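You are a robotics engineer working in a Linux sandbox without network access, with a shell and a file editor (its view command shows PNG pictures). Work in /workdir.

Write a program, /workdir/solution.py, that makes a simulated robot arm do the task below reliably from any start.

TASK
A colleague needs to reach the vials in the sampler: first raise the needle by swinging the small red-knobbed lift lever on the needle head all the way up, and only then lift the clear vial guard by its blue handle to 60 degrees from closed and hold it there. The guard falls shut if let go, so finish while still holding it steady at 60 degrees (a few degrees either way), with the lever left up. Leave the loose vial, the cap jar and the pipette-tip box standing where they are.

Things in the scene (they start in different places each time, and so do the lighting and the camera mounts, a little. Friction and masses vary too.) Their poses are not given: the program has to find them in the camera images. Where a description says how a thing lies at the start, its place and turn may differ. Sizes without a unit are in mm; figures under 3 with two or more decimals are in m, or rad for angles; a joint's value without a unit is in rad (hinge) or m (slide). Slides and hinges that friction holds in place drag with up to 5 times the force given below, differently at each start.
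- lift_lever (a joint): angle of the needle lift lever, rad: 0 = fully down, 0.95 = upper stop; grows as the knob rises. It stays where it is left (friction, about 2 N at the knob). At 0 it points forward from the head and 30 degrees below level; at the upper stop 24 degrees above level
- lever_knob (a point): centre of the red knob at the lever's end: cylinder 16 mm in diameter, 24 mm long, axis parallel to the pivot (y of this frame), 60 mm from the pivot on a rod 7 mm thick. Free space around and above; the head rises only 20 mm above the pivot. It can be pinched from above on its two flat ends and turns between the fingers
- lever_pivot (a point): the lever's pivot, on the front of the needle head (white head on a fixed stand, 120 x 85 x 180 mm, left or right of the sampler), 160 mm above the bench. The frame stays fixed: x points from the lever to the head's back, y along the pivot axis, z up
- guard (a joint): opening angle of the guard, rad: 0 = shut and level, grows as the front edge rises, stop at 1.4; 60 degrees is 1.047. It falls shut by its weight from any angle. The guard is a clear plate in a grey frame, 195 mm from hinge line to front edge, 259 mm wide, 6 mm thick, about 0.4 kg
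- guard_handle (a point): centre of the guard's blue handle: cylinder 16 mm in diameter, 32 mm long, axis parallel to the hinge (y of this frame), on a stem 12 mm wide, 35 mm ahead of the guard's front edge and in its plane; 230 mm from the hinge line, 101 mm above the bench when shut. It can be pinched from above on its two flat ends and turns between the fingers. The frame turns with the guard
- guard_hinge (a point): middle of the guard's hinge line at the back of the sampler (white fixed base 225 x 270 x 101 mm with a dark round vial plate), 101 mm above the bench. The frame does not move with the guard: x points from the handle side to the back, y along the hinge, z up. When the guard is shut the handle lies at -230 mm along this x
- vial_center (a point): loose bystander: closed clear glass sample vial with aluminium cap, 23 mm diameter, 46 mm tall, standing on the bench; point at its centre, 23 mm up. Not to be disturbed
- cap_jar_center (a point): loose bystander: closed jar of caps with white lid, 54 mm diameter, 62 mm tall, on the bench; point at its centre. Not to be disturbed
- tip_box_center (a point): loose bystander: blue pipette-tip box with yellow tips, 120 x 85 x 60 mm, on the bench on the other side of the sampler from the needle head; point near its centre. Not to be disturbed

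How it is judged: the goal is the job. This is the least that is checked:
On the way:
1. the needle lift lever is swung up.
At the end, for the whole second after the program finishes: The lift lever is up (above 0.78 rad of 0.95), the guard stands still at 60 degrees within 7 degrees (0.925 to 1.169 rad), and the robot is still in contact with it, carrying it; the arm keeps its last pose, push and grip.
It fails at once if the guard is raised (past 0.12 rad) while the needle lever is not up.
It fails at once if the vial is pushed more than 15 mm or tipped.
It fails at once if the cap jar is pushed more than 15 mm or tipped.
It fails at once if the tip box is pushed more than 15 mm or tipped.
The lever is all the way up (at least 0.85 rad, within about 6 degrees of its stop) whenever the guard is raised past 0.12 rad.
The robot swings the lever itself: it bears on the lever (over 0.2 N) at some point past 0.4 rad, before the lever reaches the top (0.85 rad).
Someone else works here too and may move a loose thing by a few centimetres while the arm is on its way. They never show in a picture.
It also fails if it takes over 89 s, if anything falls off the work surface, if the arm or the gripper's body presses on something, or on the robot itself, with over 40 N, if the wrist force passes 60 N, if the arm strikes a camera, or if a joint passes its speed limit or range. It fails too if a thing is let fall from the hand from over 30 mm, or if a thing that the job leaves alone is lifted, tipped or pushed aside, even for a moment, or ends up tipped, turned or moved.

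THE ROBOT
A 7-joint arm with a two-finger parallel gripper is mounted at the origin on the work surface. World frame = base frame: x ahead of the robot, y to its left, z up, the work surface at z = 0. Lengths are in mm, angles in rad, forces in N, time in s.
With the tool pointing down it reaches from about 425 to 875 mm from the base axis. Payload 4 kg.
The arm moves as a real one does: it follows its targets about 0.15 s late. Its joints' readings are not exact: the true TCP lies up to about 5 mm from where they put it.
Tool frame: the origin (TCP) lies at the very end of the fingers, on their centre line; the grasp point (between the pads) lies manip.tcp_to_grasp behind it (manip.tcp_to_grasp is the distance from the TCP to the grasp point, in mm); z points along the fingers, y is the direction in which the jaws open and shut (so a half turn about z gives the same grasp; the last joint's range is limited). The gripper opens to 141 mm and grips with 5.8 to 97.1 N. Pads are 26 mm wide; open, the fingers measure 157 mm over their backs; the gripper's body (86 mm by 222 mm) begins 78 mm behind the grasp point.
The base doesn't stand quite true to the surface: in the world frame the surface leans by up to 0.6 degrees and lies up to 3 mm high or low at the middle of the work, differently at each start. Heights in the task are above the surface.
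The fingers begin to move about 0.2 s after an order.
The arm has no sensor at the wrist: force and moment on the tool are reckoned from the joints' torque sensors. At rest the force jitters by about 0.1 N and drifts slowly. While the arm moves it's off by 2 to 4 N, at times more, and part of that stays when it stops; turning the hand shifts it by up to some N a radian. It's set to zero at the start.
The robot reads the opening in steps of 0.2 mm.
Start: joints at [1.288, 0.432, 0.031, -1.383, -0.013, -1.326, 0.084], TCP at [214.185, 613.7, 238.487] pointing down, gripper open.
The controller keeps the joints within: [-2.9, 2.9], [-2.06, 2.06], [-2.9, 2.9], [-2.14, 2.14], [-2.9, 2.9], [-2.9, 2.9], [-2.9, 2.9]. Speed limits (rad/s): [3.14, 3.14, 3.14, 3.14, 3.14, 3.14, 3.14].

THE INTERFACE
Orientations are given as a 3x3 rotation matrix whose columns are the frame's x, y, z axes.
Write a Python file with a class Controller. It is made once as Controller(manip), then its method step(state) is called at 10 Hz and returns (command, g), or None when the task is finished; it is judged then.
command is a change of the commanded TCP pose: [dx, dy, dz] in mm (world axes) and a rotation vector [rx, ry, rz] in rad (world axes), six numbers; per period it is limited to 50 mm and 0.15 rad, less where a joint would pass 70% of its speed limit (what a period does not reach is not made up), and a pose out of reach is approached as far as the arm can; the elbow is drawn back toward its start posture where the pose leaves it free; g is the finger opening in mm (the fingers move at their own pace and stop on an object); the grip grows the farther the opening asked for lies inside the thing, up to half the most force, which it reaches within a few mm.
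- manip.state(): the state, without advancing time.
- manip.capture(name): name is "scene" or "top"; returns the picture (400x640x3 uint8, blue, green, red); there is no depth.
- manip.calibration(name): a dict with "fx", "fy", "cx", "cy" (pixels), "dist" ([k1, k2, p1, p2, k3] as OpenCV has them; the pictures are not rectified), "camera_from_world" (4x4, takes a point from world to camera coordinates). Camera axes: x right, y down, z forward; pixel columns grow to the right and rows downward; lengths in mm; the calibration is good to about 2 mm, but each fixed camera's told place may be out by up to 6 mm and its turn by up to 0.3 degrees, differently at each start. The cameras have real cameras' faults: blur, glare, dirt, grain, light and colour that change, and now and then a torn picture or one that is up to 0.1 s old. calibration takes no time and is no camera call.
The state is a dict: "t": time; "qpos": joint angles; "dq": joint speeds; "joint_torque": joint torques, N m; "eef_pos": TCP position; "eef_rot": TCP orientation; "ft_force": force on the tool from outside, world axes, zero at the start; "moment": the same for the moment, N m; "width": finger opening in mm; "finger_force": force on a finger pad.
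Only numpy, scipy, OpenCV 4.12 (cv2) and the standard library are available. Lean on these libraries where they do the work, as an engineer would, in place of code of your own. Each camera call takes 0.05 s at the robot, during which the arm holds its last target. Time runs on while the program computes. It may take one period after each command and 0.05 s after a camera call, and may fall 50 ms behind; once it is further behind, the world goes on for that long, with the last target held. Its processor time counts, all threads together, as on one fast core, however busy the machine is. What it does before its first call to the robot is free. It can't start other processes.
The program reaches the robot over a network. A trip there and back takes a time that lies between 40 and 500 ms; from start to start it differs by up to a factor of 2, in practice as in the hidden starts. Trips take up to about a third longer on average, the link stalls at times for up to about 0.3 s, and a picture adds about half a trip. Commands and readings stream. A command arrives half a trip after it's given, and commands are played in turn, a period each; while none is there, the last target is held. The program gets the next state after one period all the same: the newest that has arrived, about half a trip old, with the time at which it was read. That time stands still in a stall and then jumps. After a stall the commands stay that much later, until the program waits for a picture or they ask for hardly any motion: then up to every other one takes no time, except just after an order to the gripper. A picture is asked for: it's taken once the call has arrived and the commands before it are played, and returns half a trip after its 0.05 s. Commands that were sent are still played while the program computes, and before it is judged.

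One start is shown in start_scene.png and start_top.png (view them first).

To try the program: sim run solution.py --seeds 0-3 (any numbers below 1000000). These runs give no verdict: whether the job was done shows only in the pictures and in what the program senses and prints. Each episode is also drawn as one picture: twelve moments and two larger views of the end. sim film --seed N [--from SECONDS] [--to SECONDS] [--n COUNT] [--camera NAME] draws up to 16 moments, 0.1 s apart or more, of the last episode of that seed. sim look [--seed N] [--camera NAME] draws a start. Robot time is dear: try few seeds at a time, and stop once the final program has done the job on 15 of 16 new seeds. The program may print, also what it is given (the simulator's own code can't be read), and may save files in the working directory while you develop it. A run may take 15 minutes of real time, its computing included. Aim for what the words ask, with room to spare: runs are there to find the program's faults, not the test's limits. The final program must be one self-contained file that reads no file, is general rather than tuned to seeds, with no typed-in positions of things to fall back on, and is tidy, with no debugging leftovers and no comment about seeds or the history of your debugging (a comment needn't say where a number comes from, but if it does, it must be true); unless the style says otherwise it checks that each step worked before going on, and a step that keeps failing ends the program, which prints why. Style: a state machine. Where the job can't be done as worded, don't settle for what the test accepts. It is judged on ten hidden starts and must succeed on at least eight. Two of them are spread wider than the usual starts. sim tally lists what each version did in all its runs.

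View /workdir/start_scene.png

View /workdir/start_top.png

```bash
cd /workdir; ls -la; sim --help; sim run --help; sim look --help; sim film --help; nproc; python3 -c "import cv2,scipy;print(cv2.__version__,scipy.__version__)"
```

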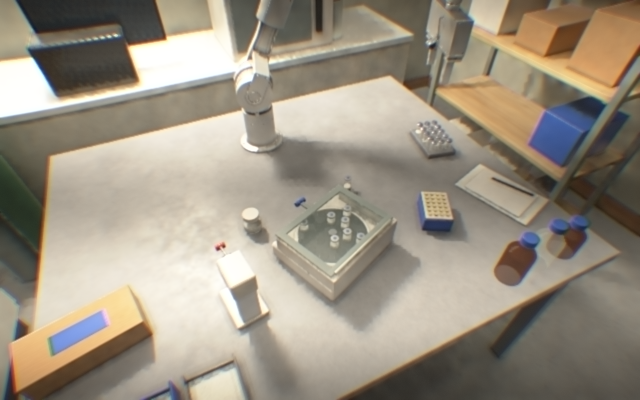

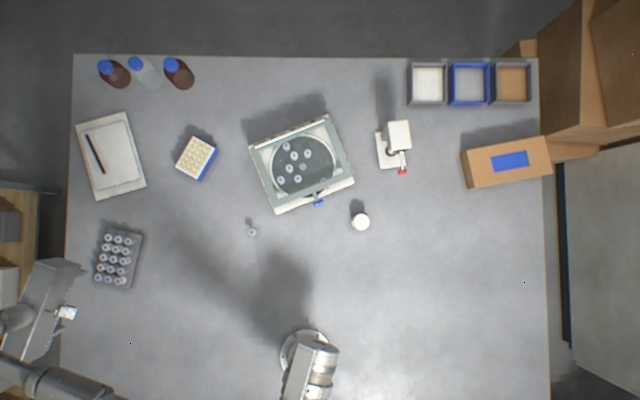

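```text
total 552
drwxr-xr-x  3 agent agent   4096 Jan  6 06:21 .
drwxr-xr-x 23 root  root    4096 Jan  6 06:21 ..
drwxr-xr-x  2 agent agent   4096 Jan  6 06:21 pics
-rw-r--r--  1 agent agent 291864 Jan  1  1970 start_scene.png
-rw-r--r--  1 agent agent 256336 Jan  1  1970 start_top.png
usage: sim [-h] {run,look,film,tally} ...

positional arguments:
  {run,look,film,tally}

options:
  -h, --help            show this help message and exit
usage: sim run [-h] [--seeds SEEDS] [--film] program

positional arguments:
  program

options:
  -h, --help     show this help message and exit
  --seeds SEEDS
  --film
usage: sim look [-h] [--seed SEED] [--camera CAMERA]

options:
  -h, --help       show this help message and exit
  --seed SEED
  --camera CAMERA
usage: sim film [-h] [--seed SEED] [--from START] [--to STOP] [--n N]
                [--camera CAMERA]

options:
  -h, --help       show this help message and exit
  --seed SEED
  --from START
  --to STOP
  --n N
  --camera CAMERA
4
4.12.0 1.16.1
```

```bash
cd /workdir; mkdir -p data; cat > grab.py <<'E'
import numpy as np, cv2, pickle, time, os, glob
class Controller:
    def __init__(s, m):
        s.m=m
    def step(s, st):
        m=s.m
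        d={'st':st,'t2g':m.tcp_to_grasp}
        for c in ('scene','top'):
            d[c+'_cal']=m.calibration(c)
            d[c]=[m.capture(c) for i in range(4)]
        d['st2']=m.state()
        n=len(glob.glob('/workdir/data/*.pkl'))
        pickle.dump(d,open('/workdir/data/%d_%d.pkl'%(n,os.getpid()),'wb'))
        print(n,st['t'],d['st2']['t'])
        if n==0: print(st,d['t2g'],d['scene_cal'],d['top_cal'],[a for a in dir(m) if a[0]!='_'])
        return None
E
time sim run grab.py --seeds 0-7; ls data pics
```

```text
seed 0: ran (4.64 s)
  peaks (forces smoothed over 0.04 s; joint_speed as a share of its limit): {'wrist_N': 0.02, 'joint_speed': 0.0}
  printed:
    3 0.0 3.2167
seed 1: ran (4.14 s)
  peaks (forces smoothed over 0.04 s; joint_speed as a share of its limit): {'wrist_N': 0.99, 'joint_speed': 0.0}
  printed:
    1 0.0 2.7417
seed 2: ran (4.49 s)
  peaks (forces smoothed over 0.04 s; joint_speed as a share of its limit): {'wrist_N': 0.02, 'joint_speed': 0.0}
  printed:
    2 0.0 3.075
seed 3: ran (3.49 s)
  peaks (forces smoothed over 0.04 s; joint_speed as a share of its limit): {'wrist_N': 0.32, 'joint_speed': 0.0}
  printed:
    0 0.0 2.1167
    {'t': 0.0, 'qpos': array([ 1.28475258,  0.4373842 ,  0.03425392, -1.38343176, -0.00995147,
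           -1.32340382,  0.08516862]), 'dq': array([-0.00369614,  0.00123647, -0.00363527,  0.00032234, -0.00167372,
           -0.00059016,  0.00122255]), 'joint_torque': array([  0.318533  , -33.8450997 ,  -1.82229443,  18.63235101,
            -1.10772776,  -0.15310158,   0.0339875 ]), 'eef_pos': array([213.31728212, 614.99483771, 234.93050908]), 'eef_rot': array([[ 0.33132465,  0.94350191, -0.00530393],
           [ 0.94351271, -0.33133456, -0.00108736],
           [-0.00278331, -0.00464406, -0.99998534]]), 'ft_force': array([0., 0., 0.]), 'moment': array([-0.00319177, -0.00443714, -0.00678516]), 'finger_force': 0.0, 'width': 140.427} 11.5 {'fx': 366.47777777777776, 'fy': 366.47777777777776, 'cx': 319.5, 'cy': 199.5, 'dist': array([-0.05,  0.06,  0.  ,  0.  ,  0.  ]), 'camera_from_world': array([[ 4.29189573e-01,  9.03212561e-01,  1.83854409e-03,
            -2.25852077e+02],
           [ 6.66249816e-01, -3.15213644e-01, -6.75833960e-01,
            -2.86594923e+02],
           [-6.09842188e-01,  2.91285818e-01, -7.37051612e-01,
             1.43960037e+03],
           [ 0.00000000e+00,  0.00000000e+00,  0.00000000e+00,
             1.00000000e+00]])} {'fx': 485.0, 'fy': 485.0, 'cx': 310.5, 'cy': 179.0, 'dist': array([ 0.16, -0.22,  0.  ,  0.  ,  0.  ]), 'camera_from_world': array([[ 2.34498696e-02, -9.99689101e-01, -8.47372590e-03,
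             6.17870923e+00],
           [-9.96450108e-01, -2.26867055e-02, -8.10709326e-02,
             5.27608529e+02],
           [ 8.08534869e-02,  1.03447479e-02, -9.96672313e-01,
             1.52872706e+03],
           [ 0.00000000e+00,  0.00000000e+00,  0.00000000e+00,
             1.00000000e+00]])} ['MotionError', 'calibration', 'capture', 'state', 'tcp_to_grasp']
seed 4: ran (3.74 s)
  peaks (forces smoothed over 0.04 s; joint_speed as a share of its limit): {'wrist_N': 0.26, 'joint_speed': 0.0}
  printed:
    4 0.0 2.3583
seed 5: ran (3.63 s)
  peaks (forces smoothed over 0.04 s; joint_speed as a share of its limit): {'wrist_N': 0.02, 'joint_speed': 0.0}
  printed:
    5 0.0 2.25
seed 6: ran (4.13 s)
  peaks (forces smoothed over 0.04 s; joint_speed as a share of its limit): {'wrist_N': 0.44, 'joint_speed': 0.0}
  printed:
    6 0.0 2.7333
seed 7: ran (3.83 s)
  peaks (forces smoothed over 0.04 s; joint_speed as a share of its limit): {'wrist_N': 0.07, 'joint_speed': 0.0}
  printed:
    7 0.0 2.45
8 run
data:
0_879.pkl
1_880.pkl
2_877.pkl
3_878.pkl
4_2526.pkl
5_2579.pkl
6_2582.pkl
7_2585.pkl

pics:

real	0m35.978s
user	0m0.058s
sys	0m0.015s
```

```bash
cd /workdir; cat > mont.py <<'E'
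import numpy as np, cv2, pickle, glob
np.set_printoptions(precision=2,suppress=True)
D=[pickle.load(open(f,'rb')) for f in sorted(glob.glob('data/*.pkl'))]
for c in ('scene','top'):
    ims=[d[c][0] for d in D]
    cv2.imwrite(f'm_{c}.png',np.vstack([np.hstack(ims[i:i+2]) for i in range(0,8,2)]))
    for d in D:
        k=d[c+'_cal'];T=k['camera_from_world'];print(c,k['fx'],k['cx'],k['dist'],-T[:3,:3].T@T[:3,3],T[2,:3])
for d in D: print(d['st']['eef_pos'],d['st']['qpos'])
E
python3 mont.py; sim look --seed 8; ls pics
```

View /workdir/m_scene.png

View /workdir/m_top.png

```text
scene 366.47777777777776 319.5 [-0.05  0.06  0.    0.    0.  ] [1165.81 -305.68  867.78] [-0.61  0.29 -0.74]
scene 366.47777777777776 319.5 [-0.05  0.06  0.    0.    0.  ] [1166.01 -317.12  835.67] [-0.63  0.33 -0.71]
scene 366.47777777777776 319.5 [-0.05  0.06  0.    0.    0.  ] [1173.06 -292.34  860.99] [-0.62  0.28 -0.73]
scene 366.47777777777776 319.5 [-0.05  0.06  0.    0.    0.  ] [1156.03 -298.8   878.55] [-0.61  0.3  -0.73]
scene 366.47777777777776 319.5 [-0.05  0.06  0.    0.    0.  ] [1176.15 -276.67  864.5 ] [-0.64  0.29 -0.71]
scene 366.47777777777776 319.5 [-0.05  0.06  0.    0.    0.  ] [1162.47 -314.24  861.34] [-0.61  0.31 -0.73]
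scene 366.47777777777776 319.5 [-0.05  0.06  0.    0.    0.  ] [1164.01 -302.95  868.07] [-0.62  0.31 -0.72]
scene 366.47777777777776 319.5 [-0.05  0.06  0.    0.    0.  ] [1144.25 -316.19  841.48] [-0.61  0.31 -0.72]
top 485.0 310.5 [ 0.16 -0.22  0.    0.    0.  ] [ 401.99    2.33 1566.47] [ 0.08  0.01 -1.  ]
top 485.0 310.5 [ 0.16 -0.22  0.    0.    0.  ] [ 405.17    7.23 1565.46] [ 0.09 -0.   -1.  ]
top 485.0 310.5 [ 0.16 -0.22  0.    0.    0.  ] [ 400.71   11.95 1570.62] [ 0.1  -0.01 -1.  ]
top 485.0 310.5 [ 0.16 -0.22  0.    0.    0.  ] [ 410.87  -12.48 1545.39] [ 0.09  0.   -1.  ]
top 485.0 310.5 [ 0.16 -0.22  0.    0.    0.  ] [ 403.97   -3.19 1569.34] [ 0.1   0.01 -1.  ]
top 485.0 310.5 [ 0.16 -0.22  0.    0.    0.  ] [ 404.27    4.26 1553.44] [ 0.09 -0.01 -1.  ]
top 485.0 310.5 [ 0.16 -0.22  0.    0.    0.  ] [ 441.96  -11.05 1559.64] [ 0.07  0.   -1.  ]
top 485.0 310.5 [ 0.16 -0.22  0.    0.    0.  ] [ 384.05  -15.05 1547.86] [ 0.11  0.02 -0.99]
[213.32 614.99 234.93] [ 1.28  0.44  0.03 -1.38 -0.01 -1.32  0.09]
[209.04 616.45 238.08] [ 1.29  0.43  0.03 -1.38 -0.01 -1.32  0.09]
[213.28 612.74 236.16] [ 1.29  0.43  0.03 -1.39 -0.01 -1.32  0.09]
[212.73 612.91 236.17] [ 1.29  0.43  0.03 -1.39 -0.01 -1.32  0.09]
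[210.49 616.1  238.27] [ 1.29  0.43  0.03 -1.38 -0.01 -1.32  0.09]
[213.11 615.23 238.26] [ 1.29  0.43  0.03 -1.38 -0.01 -1.32  0.09]
[210.59 616.11 235.09] [ 1.29  0.44  0.03 -1.38 -0.01 -1.32  0.09]
[213.24 614.99 238.08] [ 1.28  0.43  0.03 -1.38 -0.01 -1.32  0.09]
picture: /workdir/pics/look_1.png
look_1.png
```

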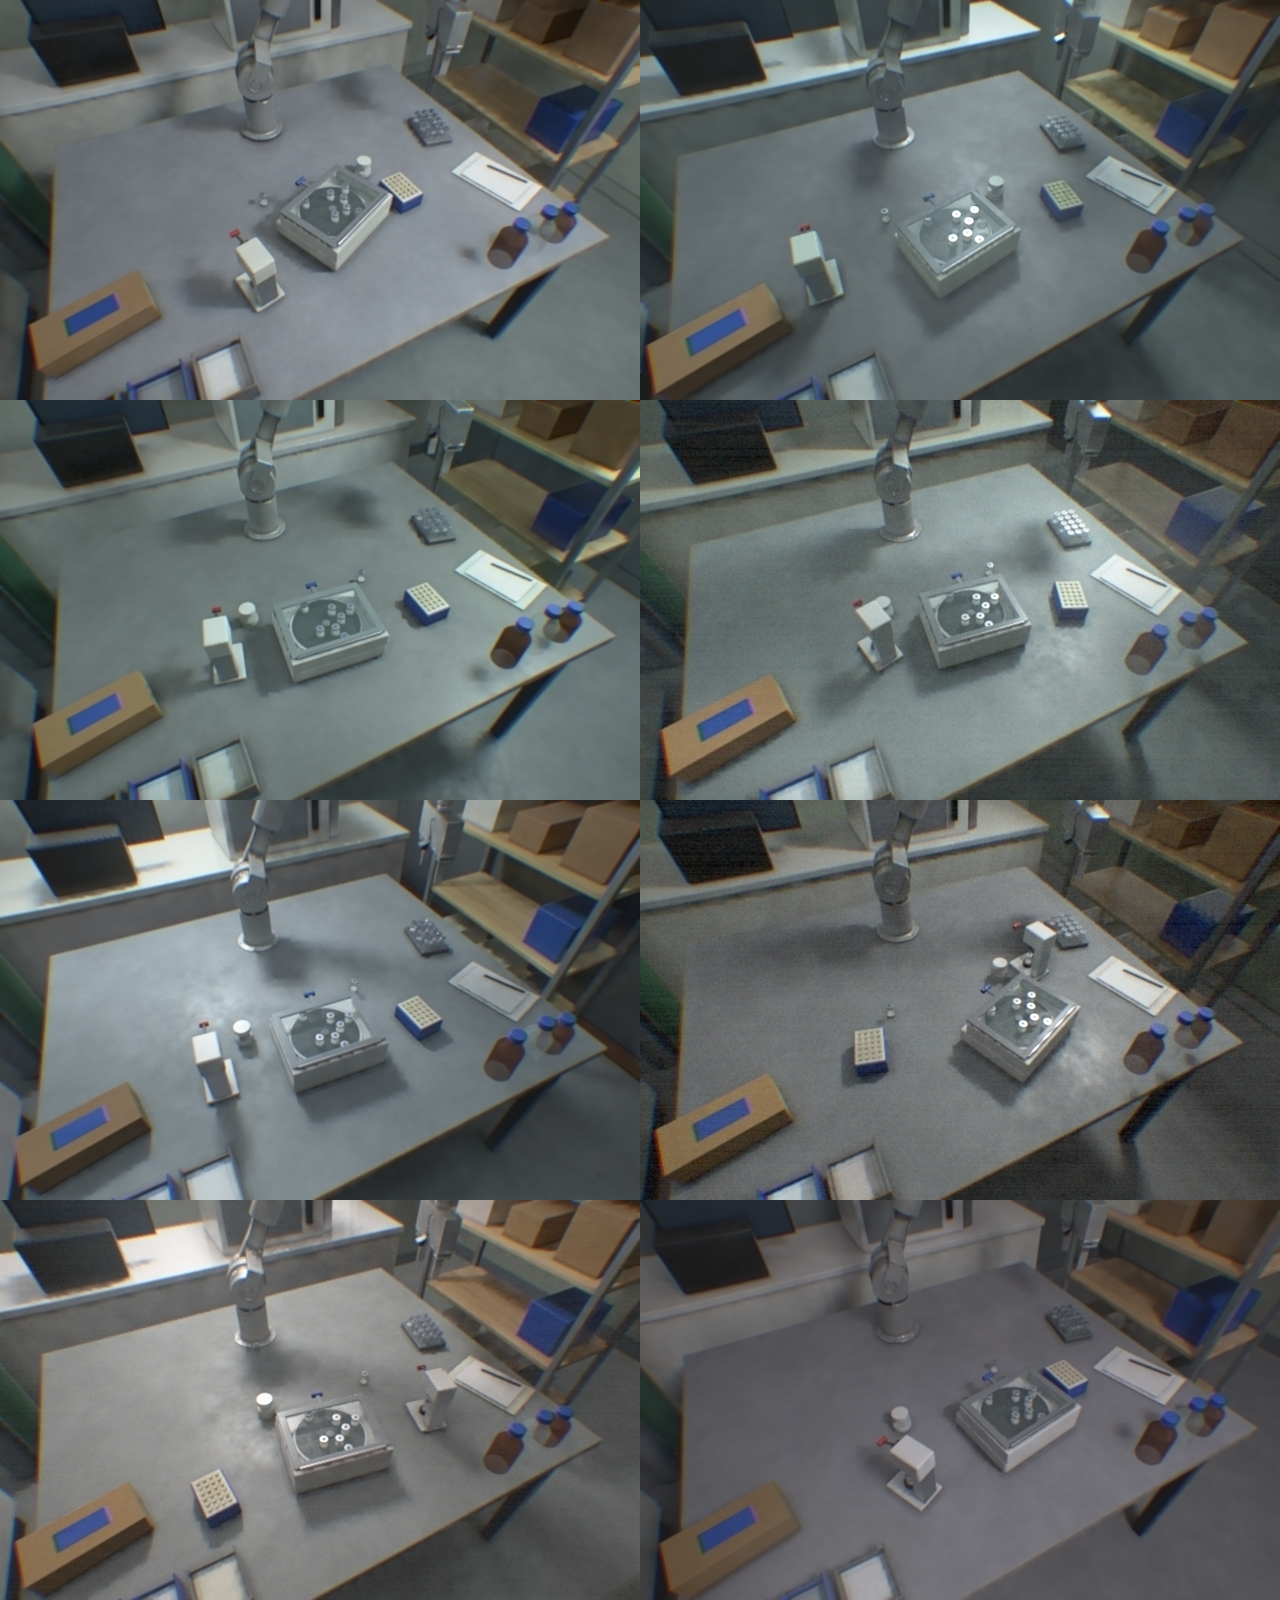

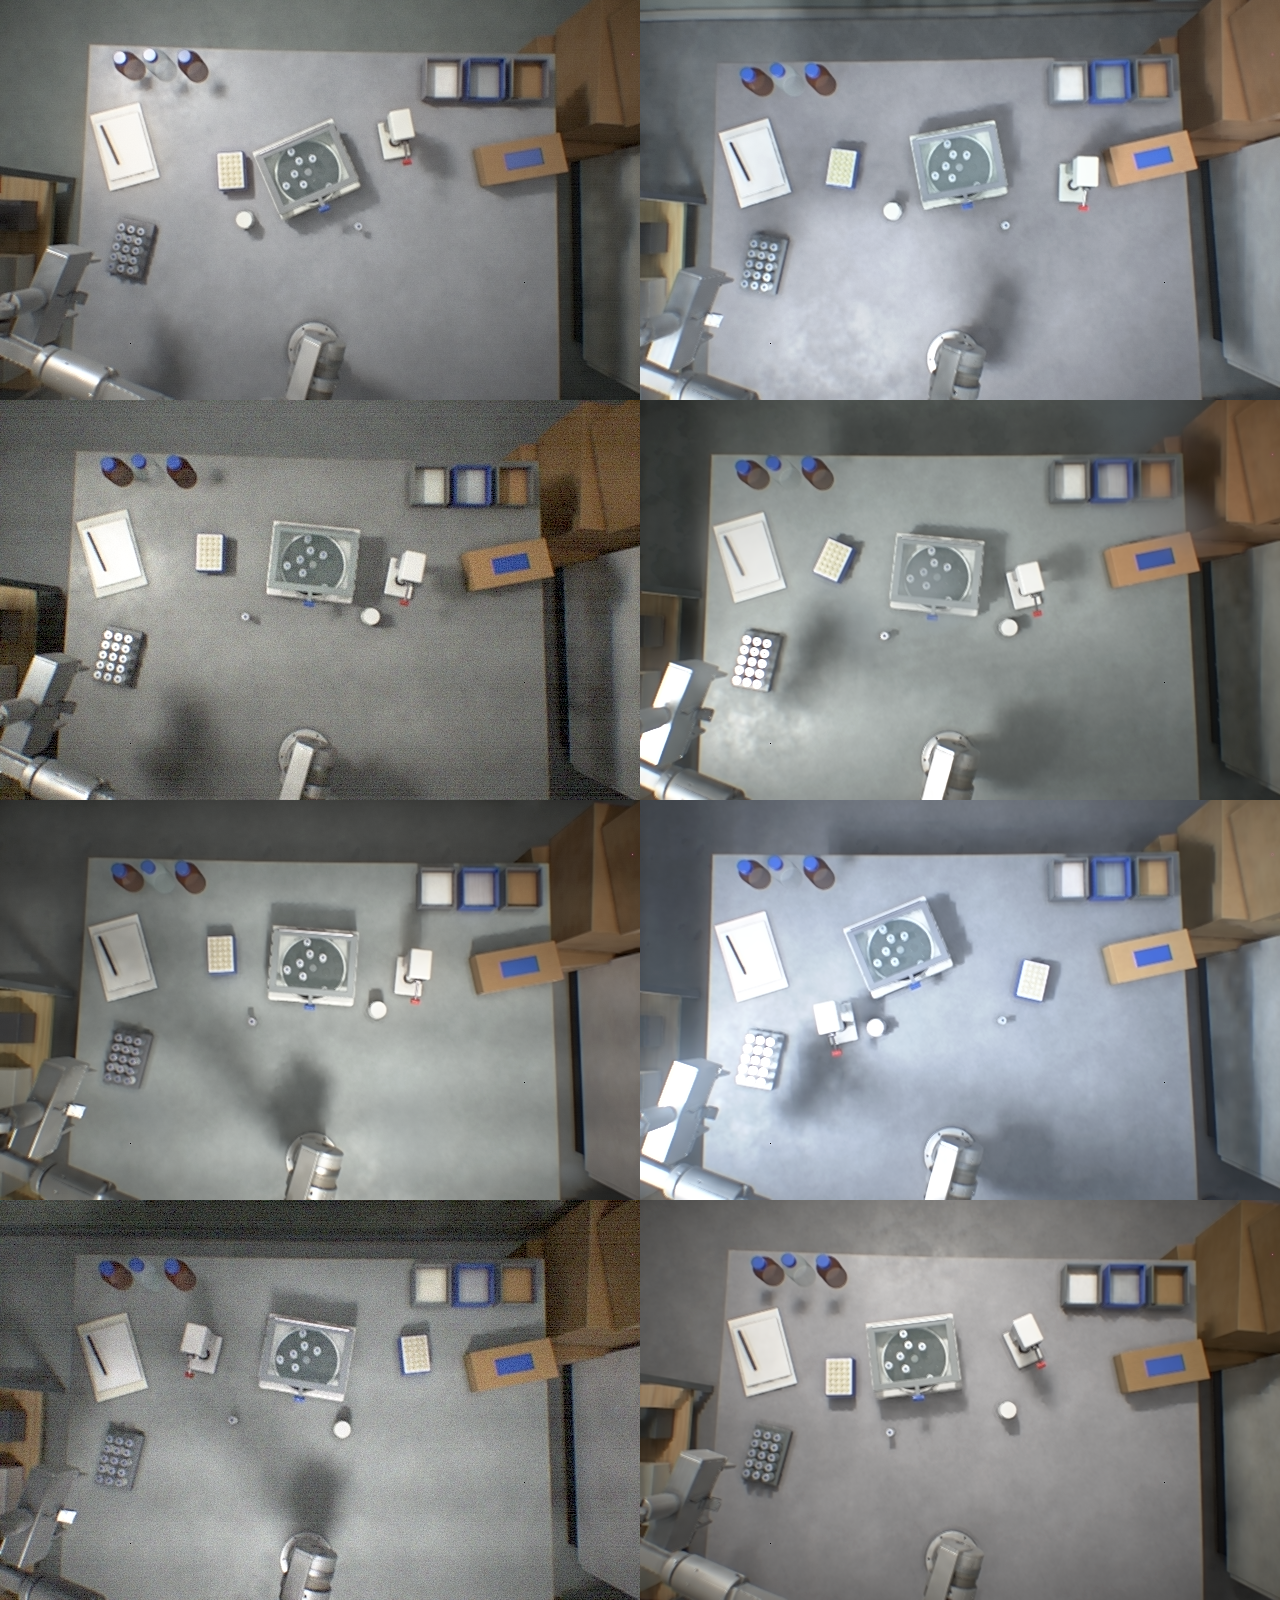

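```bash
cd /workdir; cat > ex.py <<'E'
import numpy as np, cv2, pickle, glob
np.set_printoptions(precision=1,suppress=True,linewidth=160)
D=[pickle.load(open(f,'rb')) for f in sorted(glob.glob('data/*.pkl'))]
class Cam:
    def __init__(s,k):
        s.K=np.array([[k['fx'],0,k['cx']],[0,k['fy'],k['cy']],[0,0,1]]);s.d=np.array(k['dist']);T=k['camera_from_world'];s.R=T[:3,:3];s.t=T[:3,3];s.c=-s.R.T@s.t
    def proj(s,P):
        p=P@s.R.T+s.t; x=p[...,:2]/p[...,2:]; r=(x**2).sum(-1,keepdims=True)
        return x*(1+s.d[0]*r+s.d[1]*r*r)*s.K[0,0]+s.K[:2,2]
    def at(s,uv,z):
        x=cv2.undistortPoints(np.float64(uv).reshape(1,1,2),s.K,s.d).ravel(); r=s.R.T@np.r_[x,1]; return s.c+r*(z-s.c[2])/r[2]
def blobs(im,cam,ch,z):
    f=cv2.GaussianBlur(im,(0,0),1)
    o=np.delete(f,ch,2).max(2); sc=(f[...,ch]-o)/(f[...,ch]+o+30)
    n,l,st,c=cv2.connectedComponentsWithStats((sc>0.12).astype(np.uint8))
    return [(cam.at(c[i],z),st[i,4],sc[l==i].max()) for i in range(1,n) if 5<st[i,4]<200]
def rect(im,cam,c,h,res):
    g=np.arange(-h,h,res); X,Y=np.meshgrid(g,g)
    P=np.stack([c[0]-Y,c[1]-X,np.full_like(X,c[2])],-1); uv=cam.proj(P).astype(np.float32)
    return cv2.remap(im,uv[...,0],uv[...,1],cv2.INTER_CUBIC)
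if __name__=='__main__':
  K=[];H=[]
  for d in D:
    cams={c:Cam(d[c+'_cal']) for c in('top','scene')}; im={c:np.mean(d[c],0).astype(np.float32) for c in cams}
    for ch,z,L,off,h in((2,130,K,60,130),(0,101,H,110,200)):
        a=blobs(im['top'],cams['top'],ch,z);b=blobs(im['scene'],cams['scene'],ch,z)
        pr=sorted([(np.linalg.norm(p[0]-q[0]),p,q) for p in a for q in b if 300<p[0][0]<800 and abs(p[0][1])<500],key=lambda x:x[0])
        print(ch,[(round(x[0],1),x[1],x[2]) for x in pr[:1]])
        c=pr[0][1][0]+[off,0,0]
        if ch==2:c[2]=180
        L.append(np.hstack([rect(im[k],cams[k],c,h,h/200) for k in cams]))
  for n,L in(('k',K),('h',H)): cv2.imwrite(n+'.png',np.vstack([np.hstack(L[i:i+2]) for i in range(0,8,2)]))
E
python3 ex.py
```

View /workdir/k.png

View /workdir/h.png

View /workdir/pics/look_1.png

```text
2 [(np.float64(14.6), (array([ 578. , -265.6,  130. ]), np.int32(57), np.float32(0.32054752)), (array([ 566.7, -256.4,  130. ]), np.int32(39), np.float32(0.21436775)))]
0 [(np.float64(5.9), (array([433.6, -26.4, 101. ]), np.int32(52), np.float32(0.19358833)), (array([438.8, -23.6, 101. ]), np.int32(30), np.float32(0.1448804)))]
2 [(np.float64(10.4), (array([ 441.8, -378. ,  130. ]), np.int32(45), np.float32(0.26371178)), (array([ 446.4, -387.3,  130. ]), np.int32(10), np.float32(0.1363291)))]
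0 [(np.float64(382.9), (array([569.3, 292.3, 101. ]), np.int32(110), np.float32(0.16361296)), (array([849.5, 553.2, 101. ]), np.int32(177), np.float32(0.25932124)))]
2 [(np.float64(13.3), (array([ 475.7, -284.4,  130. ]), np.int32(53), np.float32(0.29367763)), (array([ 465.1, -276.4,  130. ]), np.int32(13), np.float32(0.15755902)))]
0 [(np.float64(8.1), (array([470. ,  -2.1, 101. ]), np.int32(42), np.float32(0.19645172)), (array([462.3,   0.4, 101. ]), np.int32(20), np.float32(0.14544438)))]
2 [(np.float64(16.4), (array([ 439.3, -256.6,  130. ]), np.int32(51), np.float32(0.29429224)), (array([ 422.9, -257. ,  130. ]), np.int32(19), np.float32(0.17098176)))]
0 [(np.float64(50.7), (array([601.1, 295. , 101. ]), np.int32(69), np.float32(0.15934178)), (array([643.7, 267.5, 101. ]), np.int32(65), np.float32(0.14091429)))]
2 [(np.float64(271.2), (array([ 482.4, -291.7,  130. ]), np.int32(49), np.float32(0.23617975)), (array([ 682.3, -475. ,  130. ]), np.int32(11), np.float32(0.12530695)))]
0 [(np.float64(13.6), (array([463.2,  19.1, 101. ]), np.int32(30), np.float32(0.16924056)), (array([450.1,  15.3, 101. ]), np.int32(18), np.float32(0.14619993)))]
2 [(np.float64(544.4), (array([321. , 326.4, 130. ]), np.int32(42), np.float32(0.20555256)), (array([865.4, 333.2, 130. ]), np.int32(31), np.float32(0.13767806)))]
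0 [(np.float64(11.2), (array([513. , 102.8, 101. ]), np.int32(62), np.float32(0.2145408)), (array([516.3,  92.1, 101. ]), np.int32(6), np.float32(0.1281597)))]
2 [(np.float64(3.3), (array([553.1, 348.3, 130. ]), np.int32(38), np.float32(0.2419334)), (array([549.9, 348.9, 130. ]), np.int32(12), np.float32(0.15834574)))]
0 [(np.float64(284.5), (array([ 616. , -278.9,  101. ]), np.int32(64), np.float32(0.14432971)), (array([ 840.9, -453.2,  101. ]), np.int32(162), np.float32(0.1742378)))]
2 [(np.float64(13.7), (array([ 586.9, -245. ,  130. ]), np.int32(66), np.float32(0.30775332)), (array([ 574.5, -239.2,  130. ]), np.int32(56), np.float32(0.21830298)))]
0 [(np.float64(14.6), (array([481.3, 110.1, 101. ]), np.int32(48), np.float32(0.20048793)), (array([471.2, 120.7, 101. ]), np.int32(50), np.float32(0.18002346)))]
[ WARN:0@1.917] global loadsave.cpp:1063 imwrite_ Unsupported depth image for selected encoder is fallbacked to CV_8U.
```

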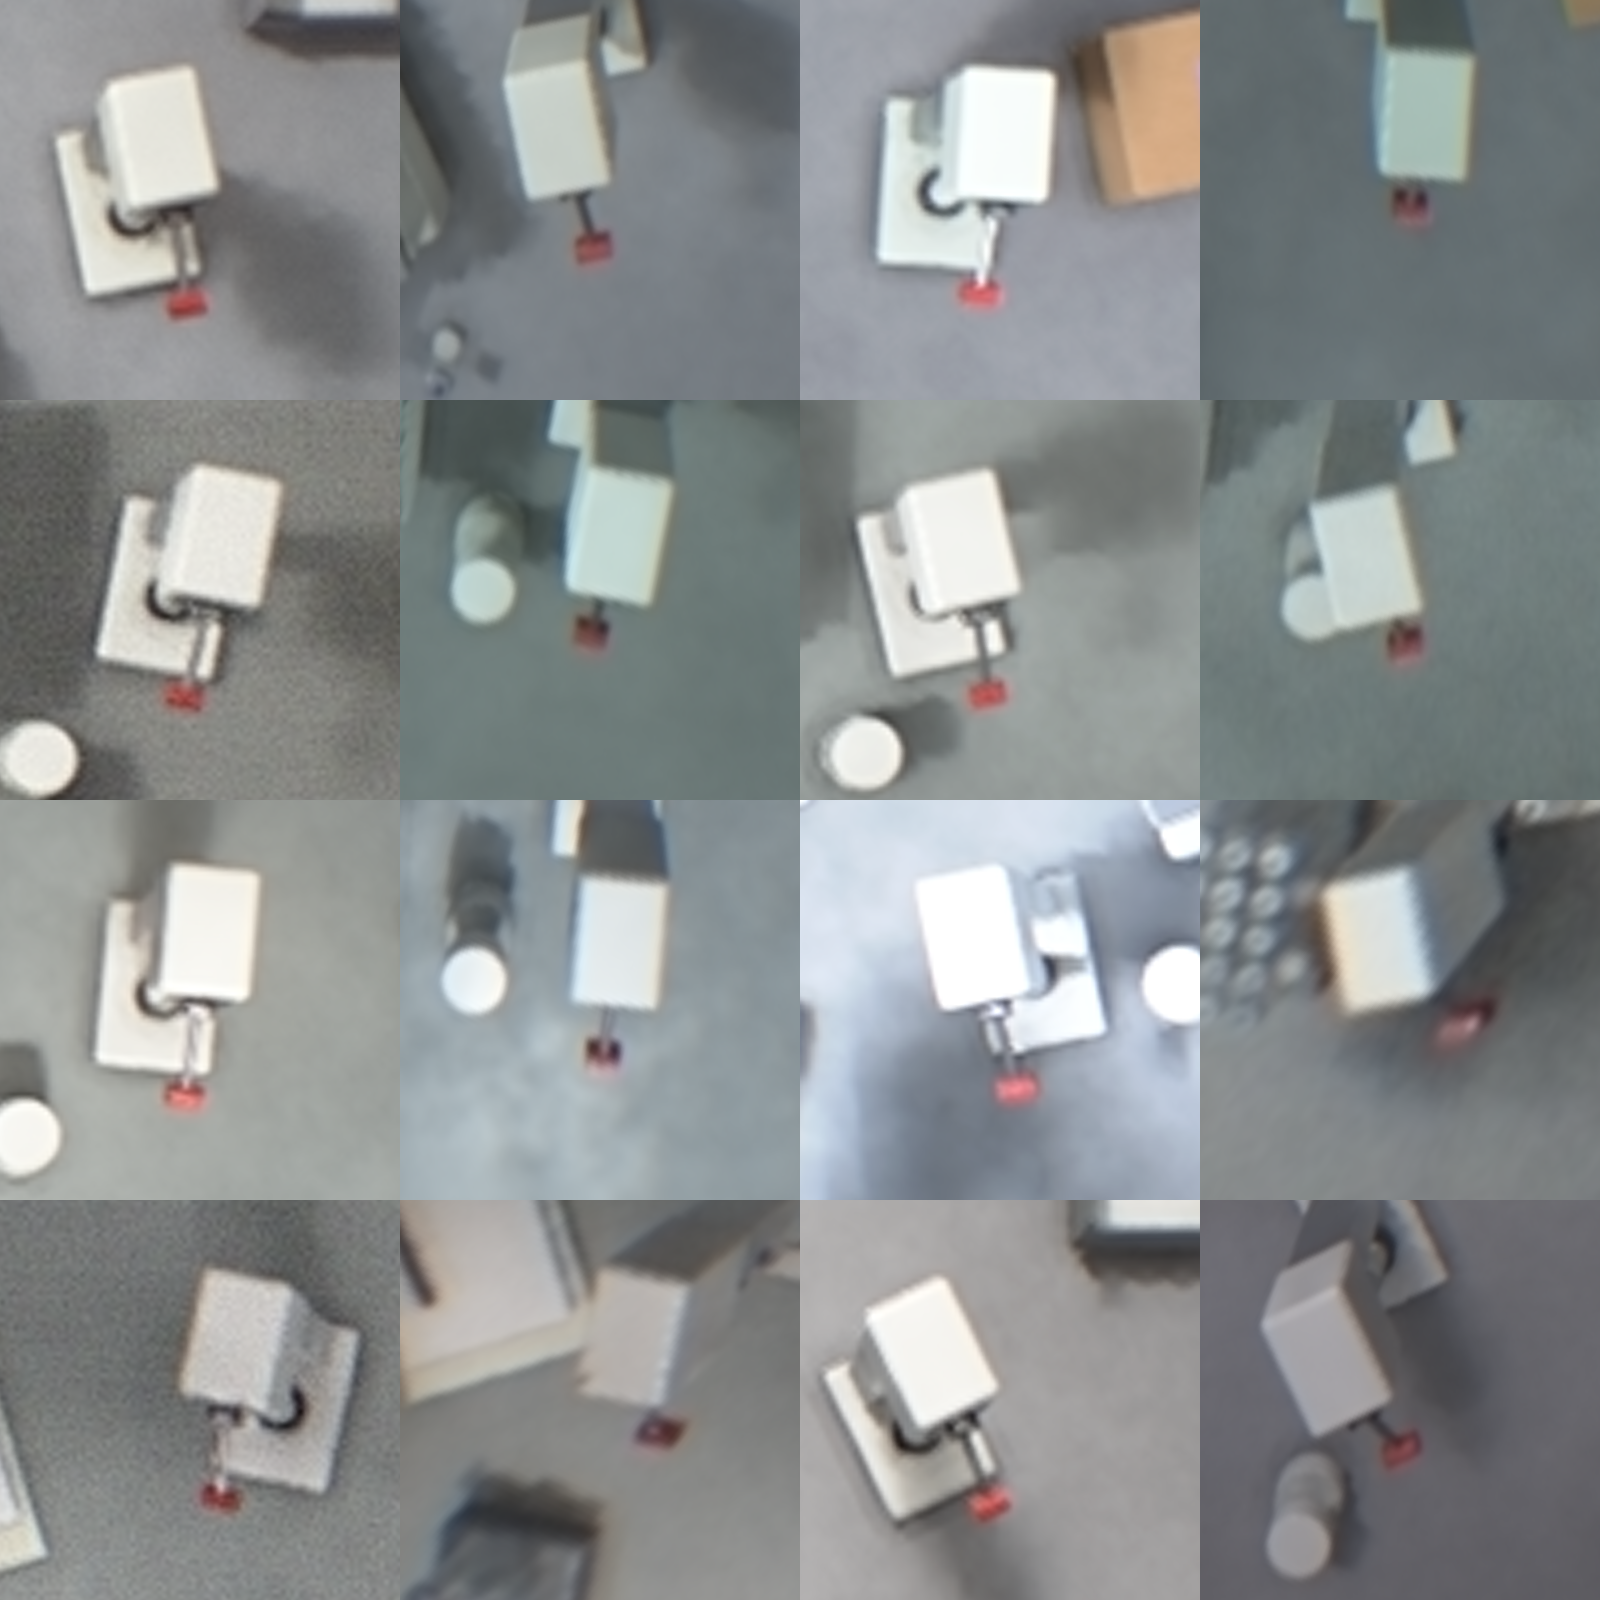

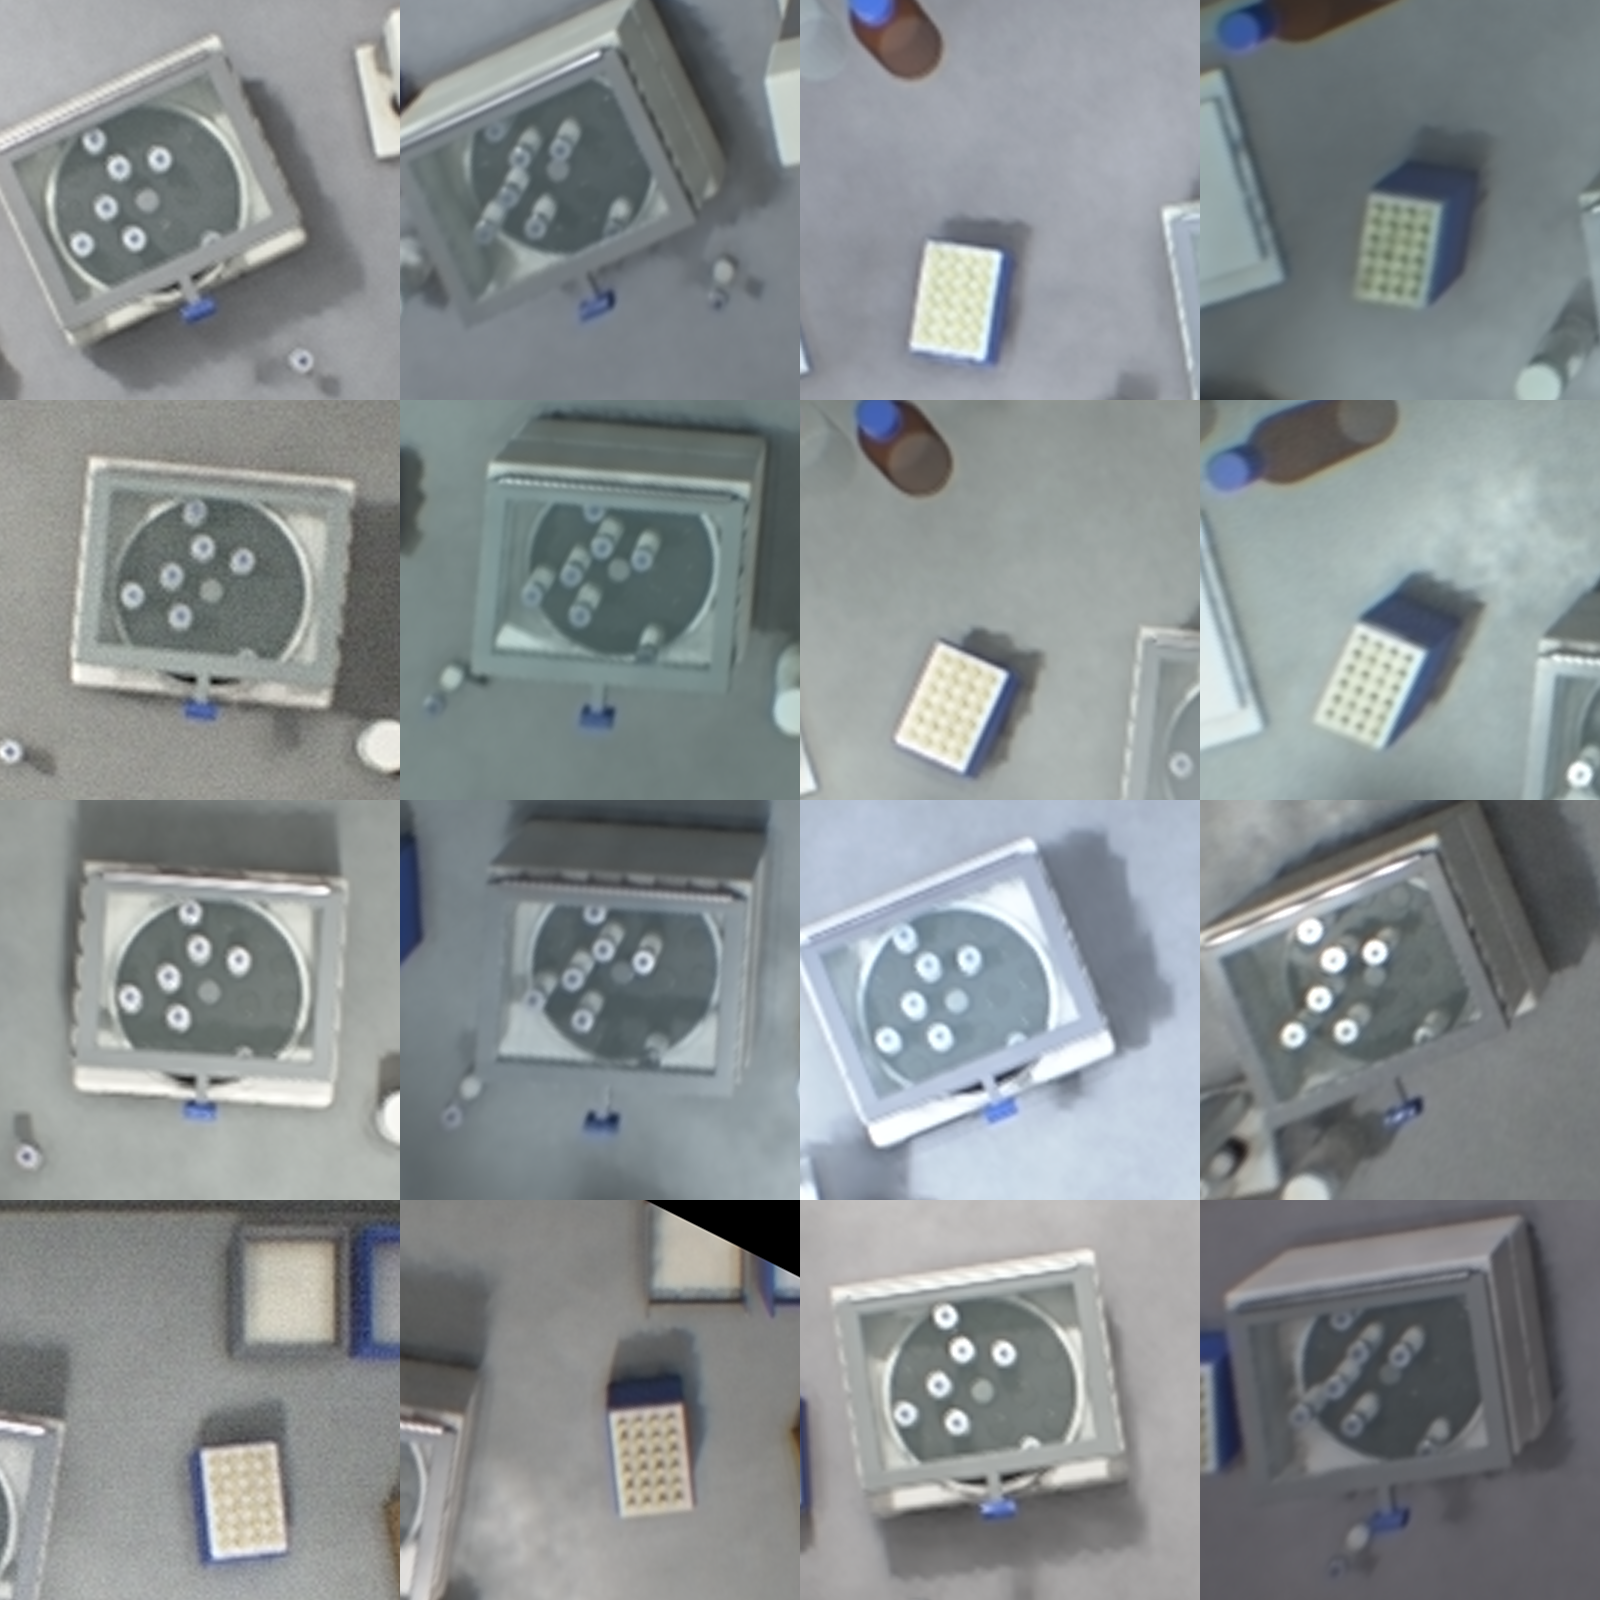

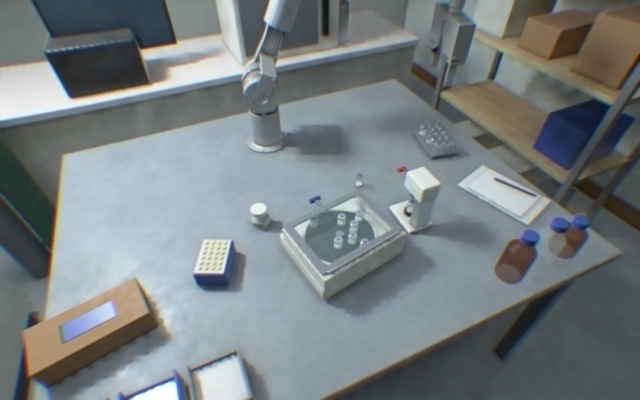

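```bash
cd /workdir; cat > ex2.py <<'E'
from ex import *
from scipy import ndimage as ni, optimize as op
def cands(im,cam,ch,z,n=4):
    L=np.log(cv2.GaussianBlur(im,(0,0),0.8)+20)
    o=L[...,ch]-L[...,1] if ch==0 else L[...,2]-L[...,1]-np.maximum(L[...,1]-L[...,0],0)
    if ch==0:o=L[...,0]-0.5*(L[...,1]+L[...,2])
    o=cv2.GaussianBlur(o,(0,0),1.2)
    r=o-cv2.morphologyEx(o,cv2.MORPH_OPEN,np.ones((13,13),np.uint8))
    r=np.minimum(r,o-np.median(o))
    pk=np.argwhere((r==ni.maximum_filter(r,11))&(r>0.08))
    out=[]
    for v,u in pk:
        p=cam.at((u,v),z)
        if 300<np.hypot(*p[:2])<900 and p[0]>100 and abs(p[1])<560: out.append((r[v,u],p))
    return sorted(out,key=lambda x:-x[0])[:n]
def patch(im,cam,c,yaw,xs,ys):
    X,Y=np.meshgrid(xs,ys,indexing='ij');co,s=np.cos(yaw),np.sin(yaw)
    P=np.stack([c[0]+co*X-s*Y,c[1]+s*X+co*Y,np.full_like(X,c[2])],-1);uv=cam.proj(P).astype(np.float32)
    return cv2.remap(im,uv[...,0],uv[...,1],cv2.INTER_CUBIC)
if __name__=='__main__':
  for i,d in enumerate(D):
    for c in('top','scene'):
      cam=Cam(d[c+'_cal']);im=np.median(d[c],0).astype(np.float32)
      for ch,z in((2,135),(0,101)):
        print(i,c,ch,[('%.2f'%a,p[:2].round().tolist()) for a,p in cands(im,cam,ch,z)])
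E
python3 ex2.py
```

```text
0 top 2 [('0.57', [575.0, -266.0]), ('0.13', [569.0, -546.0]), ('0.12', [598.0, -541.0])]
0 top 0 [('0.41', [431.0, -25.0]), ('0.13', [513.0, 213.0]), ('0.13', [580.0, 221.0]), ('0.08', [479.0, 277.0])]
0 scene 2 [('0.42', [571.0, -259.0]), ('0.22', [640.0, -542.0]), ('0.09', [658.0, 153.0])]
0 scene 0 [('0.41', [656.0, 194.0]), ('0.41', [657.0, 240.0]), ('0.26', [435.0, -21.0]), ('0.23', [558.0, 189.0])]
1 top 2 [('0.53', [441.0, -377.0]), ('0.15', [590.0, -524.0]), ('0.14', [558.0, -531.0])]
1 top 0 [('0.46', [774.0, -430.0]), ('0.45', [457.0, -41.0]), ('0.29', [609.0, 286.0]), ('0.29', [552.0, 295.0])]
1 scene 2 [('0.35', [451.0, -392.0]), ('0.21', [633.0, -546.0])]
1 scene 0 [('0.30', [653.0, 241.0]), ('0.21', [702.0, 294.0]), ('0.17', [465.0, -54.0]), ('0.11', [470.0, -365.0])]
2 top 2 [('0.50', [473.0, -284.0]), ('0.16', [592.0, -538.0]), ('0.15', [569.0, -544.0])]
2 top 0 [('0.45', [471.0, -1.0]), ('0.28', [577.0, 255.0]), ('0.26', [623.0, 256.0]), ('0.24', [656.0, 257.0])]
2 scene 2 [('0.36', [468.0, -280.0]), ('0.22', [642.0, -534.0])]
2 scene 0 [('0.54', [643.0, 228.0]), ('0.39', [723.0, 284.0]), ('0.30', [462.0, -4.0]), ('0.15', [506.0, -256.0])]
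3 top 2 [('0.56', [439.0, -256.0]), ('0.19', [567.0, -543.0]), ('0.19', [599.0, -536.0])]
3 top 0 [('0.33', [620.0, 286.0]), ('0.27', [430.0, 54.0]), ('0.11', [363.0, 513.0]), ('0.11', [340.0, 520.0])]
3 scene 2 [('0.38', [428.0, -260.0]), ('0.26', [629.0, -544.0]), ('0.09', [702.0, -474.0])]
3 scene 0 [('0.32', [640.0, 269.0]), ('0.25', [409.0, 49.0]), ('0.22', [706.0, 311.0]), ('0.18', [691.0, 287.0])]
4 top 2 [('0.42', [482.0, -291.0]), ('0.16', [597.0, -533.0]), ('0.16', [562.0, -537.0])]
4 top 0 [('0.38', [464.0, 20.0]), ('0.21', [574.0, 246.0]), ('0.21', [596.0, 247.0]), ('0.19', [648.0, 251.0])]
4 scene 2 [('0.26', [465.0, -293.0]), ('0.17', [624.0, -543.0]), ('0.08', [727.0, 247.0])]
4 scene 0 [('0.52', [646.0, 216.0]), ('0.26', [448.0, 12.0]), ('0.25', [722.0, 279.0]), ('0.14', [662.0, -324.0])]
5 top 2 [('0.47', [320.0, 327.0]), ('0.13', [589.0, -532.0]), ('0.13', [560.0, -539.0])]
5 top 0 [('0.42', [783.0, -438.0]), ('0.41', [514.0, 102.0]), ('0.17', [482.0, -197.0]), ('0.16', [521.0, -204.0])]
5 scene 2 [('0.26', [320.0, 322.0]), ('0.21', [630.0, -550.0])]
5 scene 0 [('0.38', [635.0, -303.0]), ('0.38', [643.0, -265.0]), ('0.23', [516.0, 92.0]), ('0.18', [614.0, -235.0])]
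6 top 2 [('0.41', [552.0, 346.0]), ('0.15', [601.0, -540.0]), ('0.13', [567.0, -545.0])]
6 top 0 [('0.39', [488.0, 22.0]), ('0.28', [612.0, -280.0]), ('0.27', [576.0, -283.0]), ('0.27', [655.0, -274.0])]
6 scene 2 [('0.28', [553.0, 347.0]), ('0.20', [645.0, -542.0]), ('0.10', [739.0, -360.0]), ('0.10', [744.0, -289.0])]
6 scene 0 [('0.32', [737.0, -345.0]), ('0.31', [733.0, -314.0]), ('0.21', [484.0, 26.0]), ('0.12', [467.0, 528.0])]
7 top 2 [('0.55', [585.0, -247.0]), ('0.10', [598.0, -537.0]), ('0.10', [569.0, -542.0])]
7 top 0 [('0.44', [481.0, 109.0]), ('0.27', [500.0, 307.0]), ('0.26', [575.0, 311.0]), ('0.26', [551.0, 309.0])]
7 scene 2 [('0.42', [580.0, -240.0]), ('0.16', [619.0, -541.0])]
7 scene 0 [('0.49', [645.0, 304.0]), ('0.41', [553.0, 282.0]), ('0.33', [470.0, 120.0]), ('0.11', [820.0, -340.0])]
```

```bash
cd /workdir; cat > ex3.py <<'E'
from ex2 import *
def energy(g,cam,c,yaw,xs,ys):
    p=patch(g,cam,c,yaw,xs,ys)
    return (np.diff(p.mean(1))**2).sum()+(np.diff(p.mean(0))**2).sum()
A=[];B=[]
for i,d in enumerate(D):
    cams={c:Cam(d[c+'_cal']) for c in('top','scene')}; im={c:np.median(d[c],0).astype(np.float32) for c in cams}
    h=[p for a,p in cands(im['top'],cams['top'],0,101) if abs(p[1])<150][0]
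    h2=min([p for a,p in cands(im['scene'],cams['scene'],0,101)],key=lambda p:np.linalg.norm(p-h))
    ys=np.radians(np.arange(-40,40,.25))
    y=[max(ys,key=lambda y:energy(im[c][...,1].copy(),cams[c],p,y,np.arange(0,260,2.),np.arange(-150,150,2.))) for c,p in(('top',h),('scene',h2))]
    print(np.degrees(y))
    A.append([patch(im[c],cams[c],p,y[0],np.arange(280,-20,-.75),np.arange(150,-150,-.75)) for c,p in(('top',h),('scene',h2))])
cv2.imwrite('h.png',np.vstack([np.hstack(A[i]+A[i+1]) for i in range(0,8,2)]).clip(0,255).astype(np.uint8))
E
python3 ex3.py
```

View /workdir/h.png

```text
[24.8 24.8]
[9.5 9.8]
[-5.2 -4.8]
[-6.2 -5.8]
[-4.  -3.7]
[22.  22.5]
[-9.2 -9. ]
[8.5 8.5]
```

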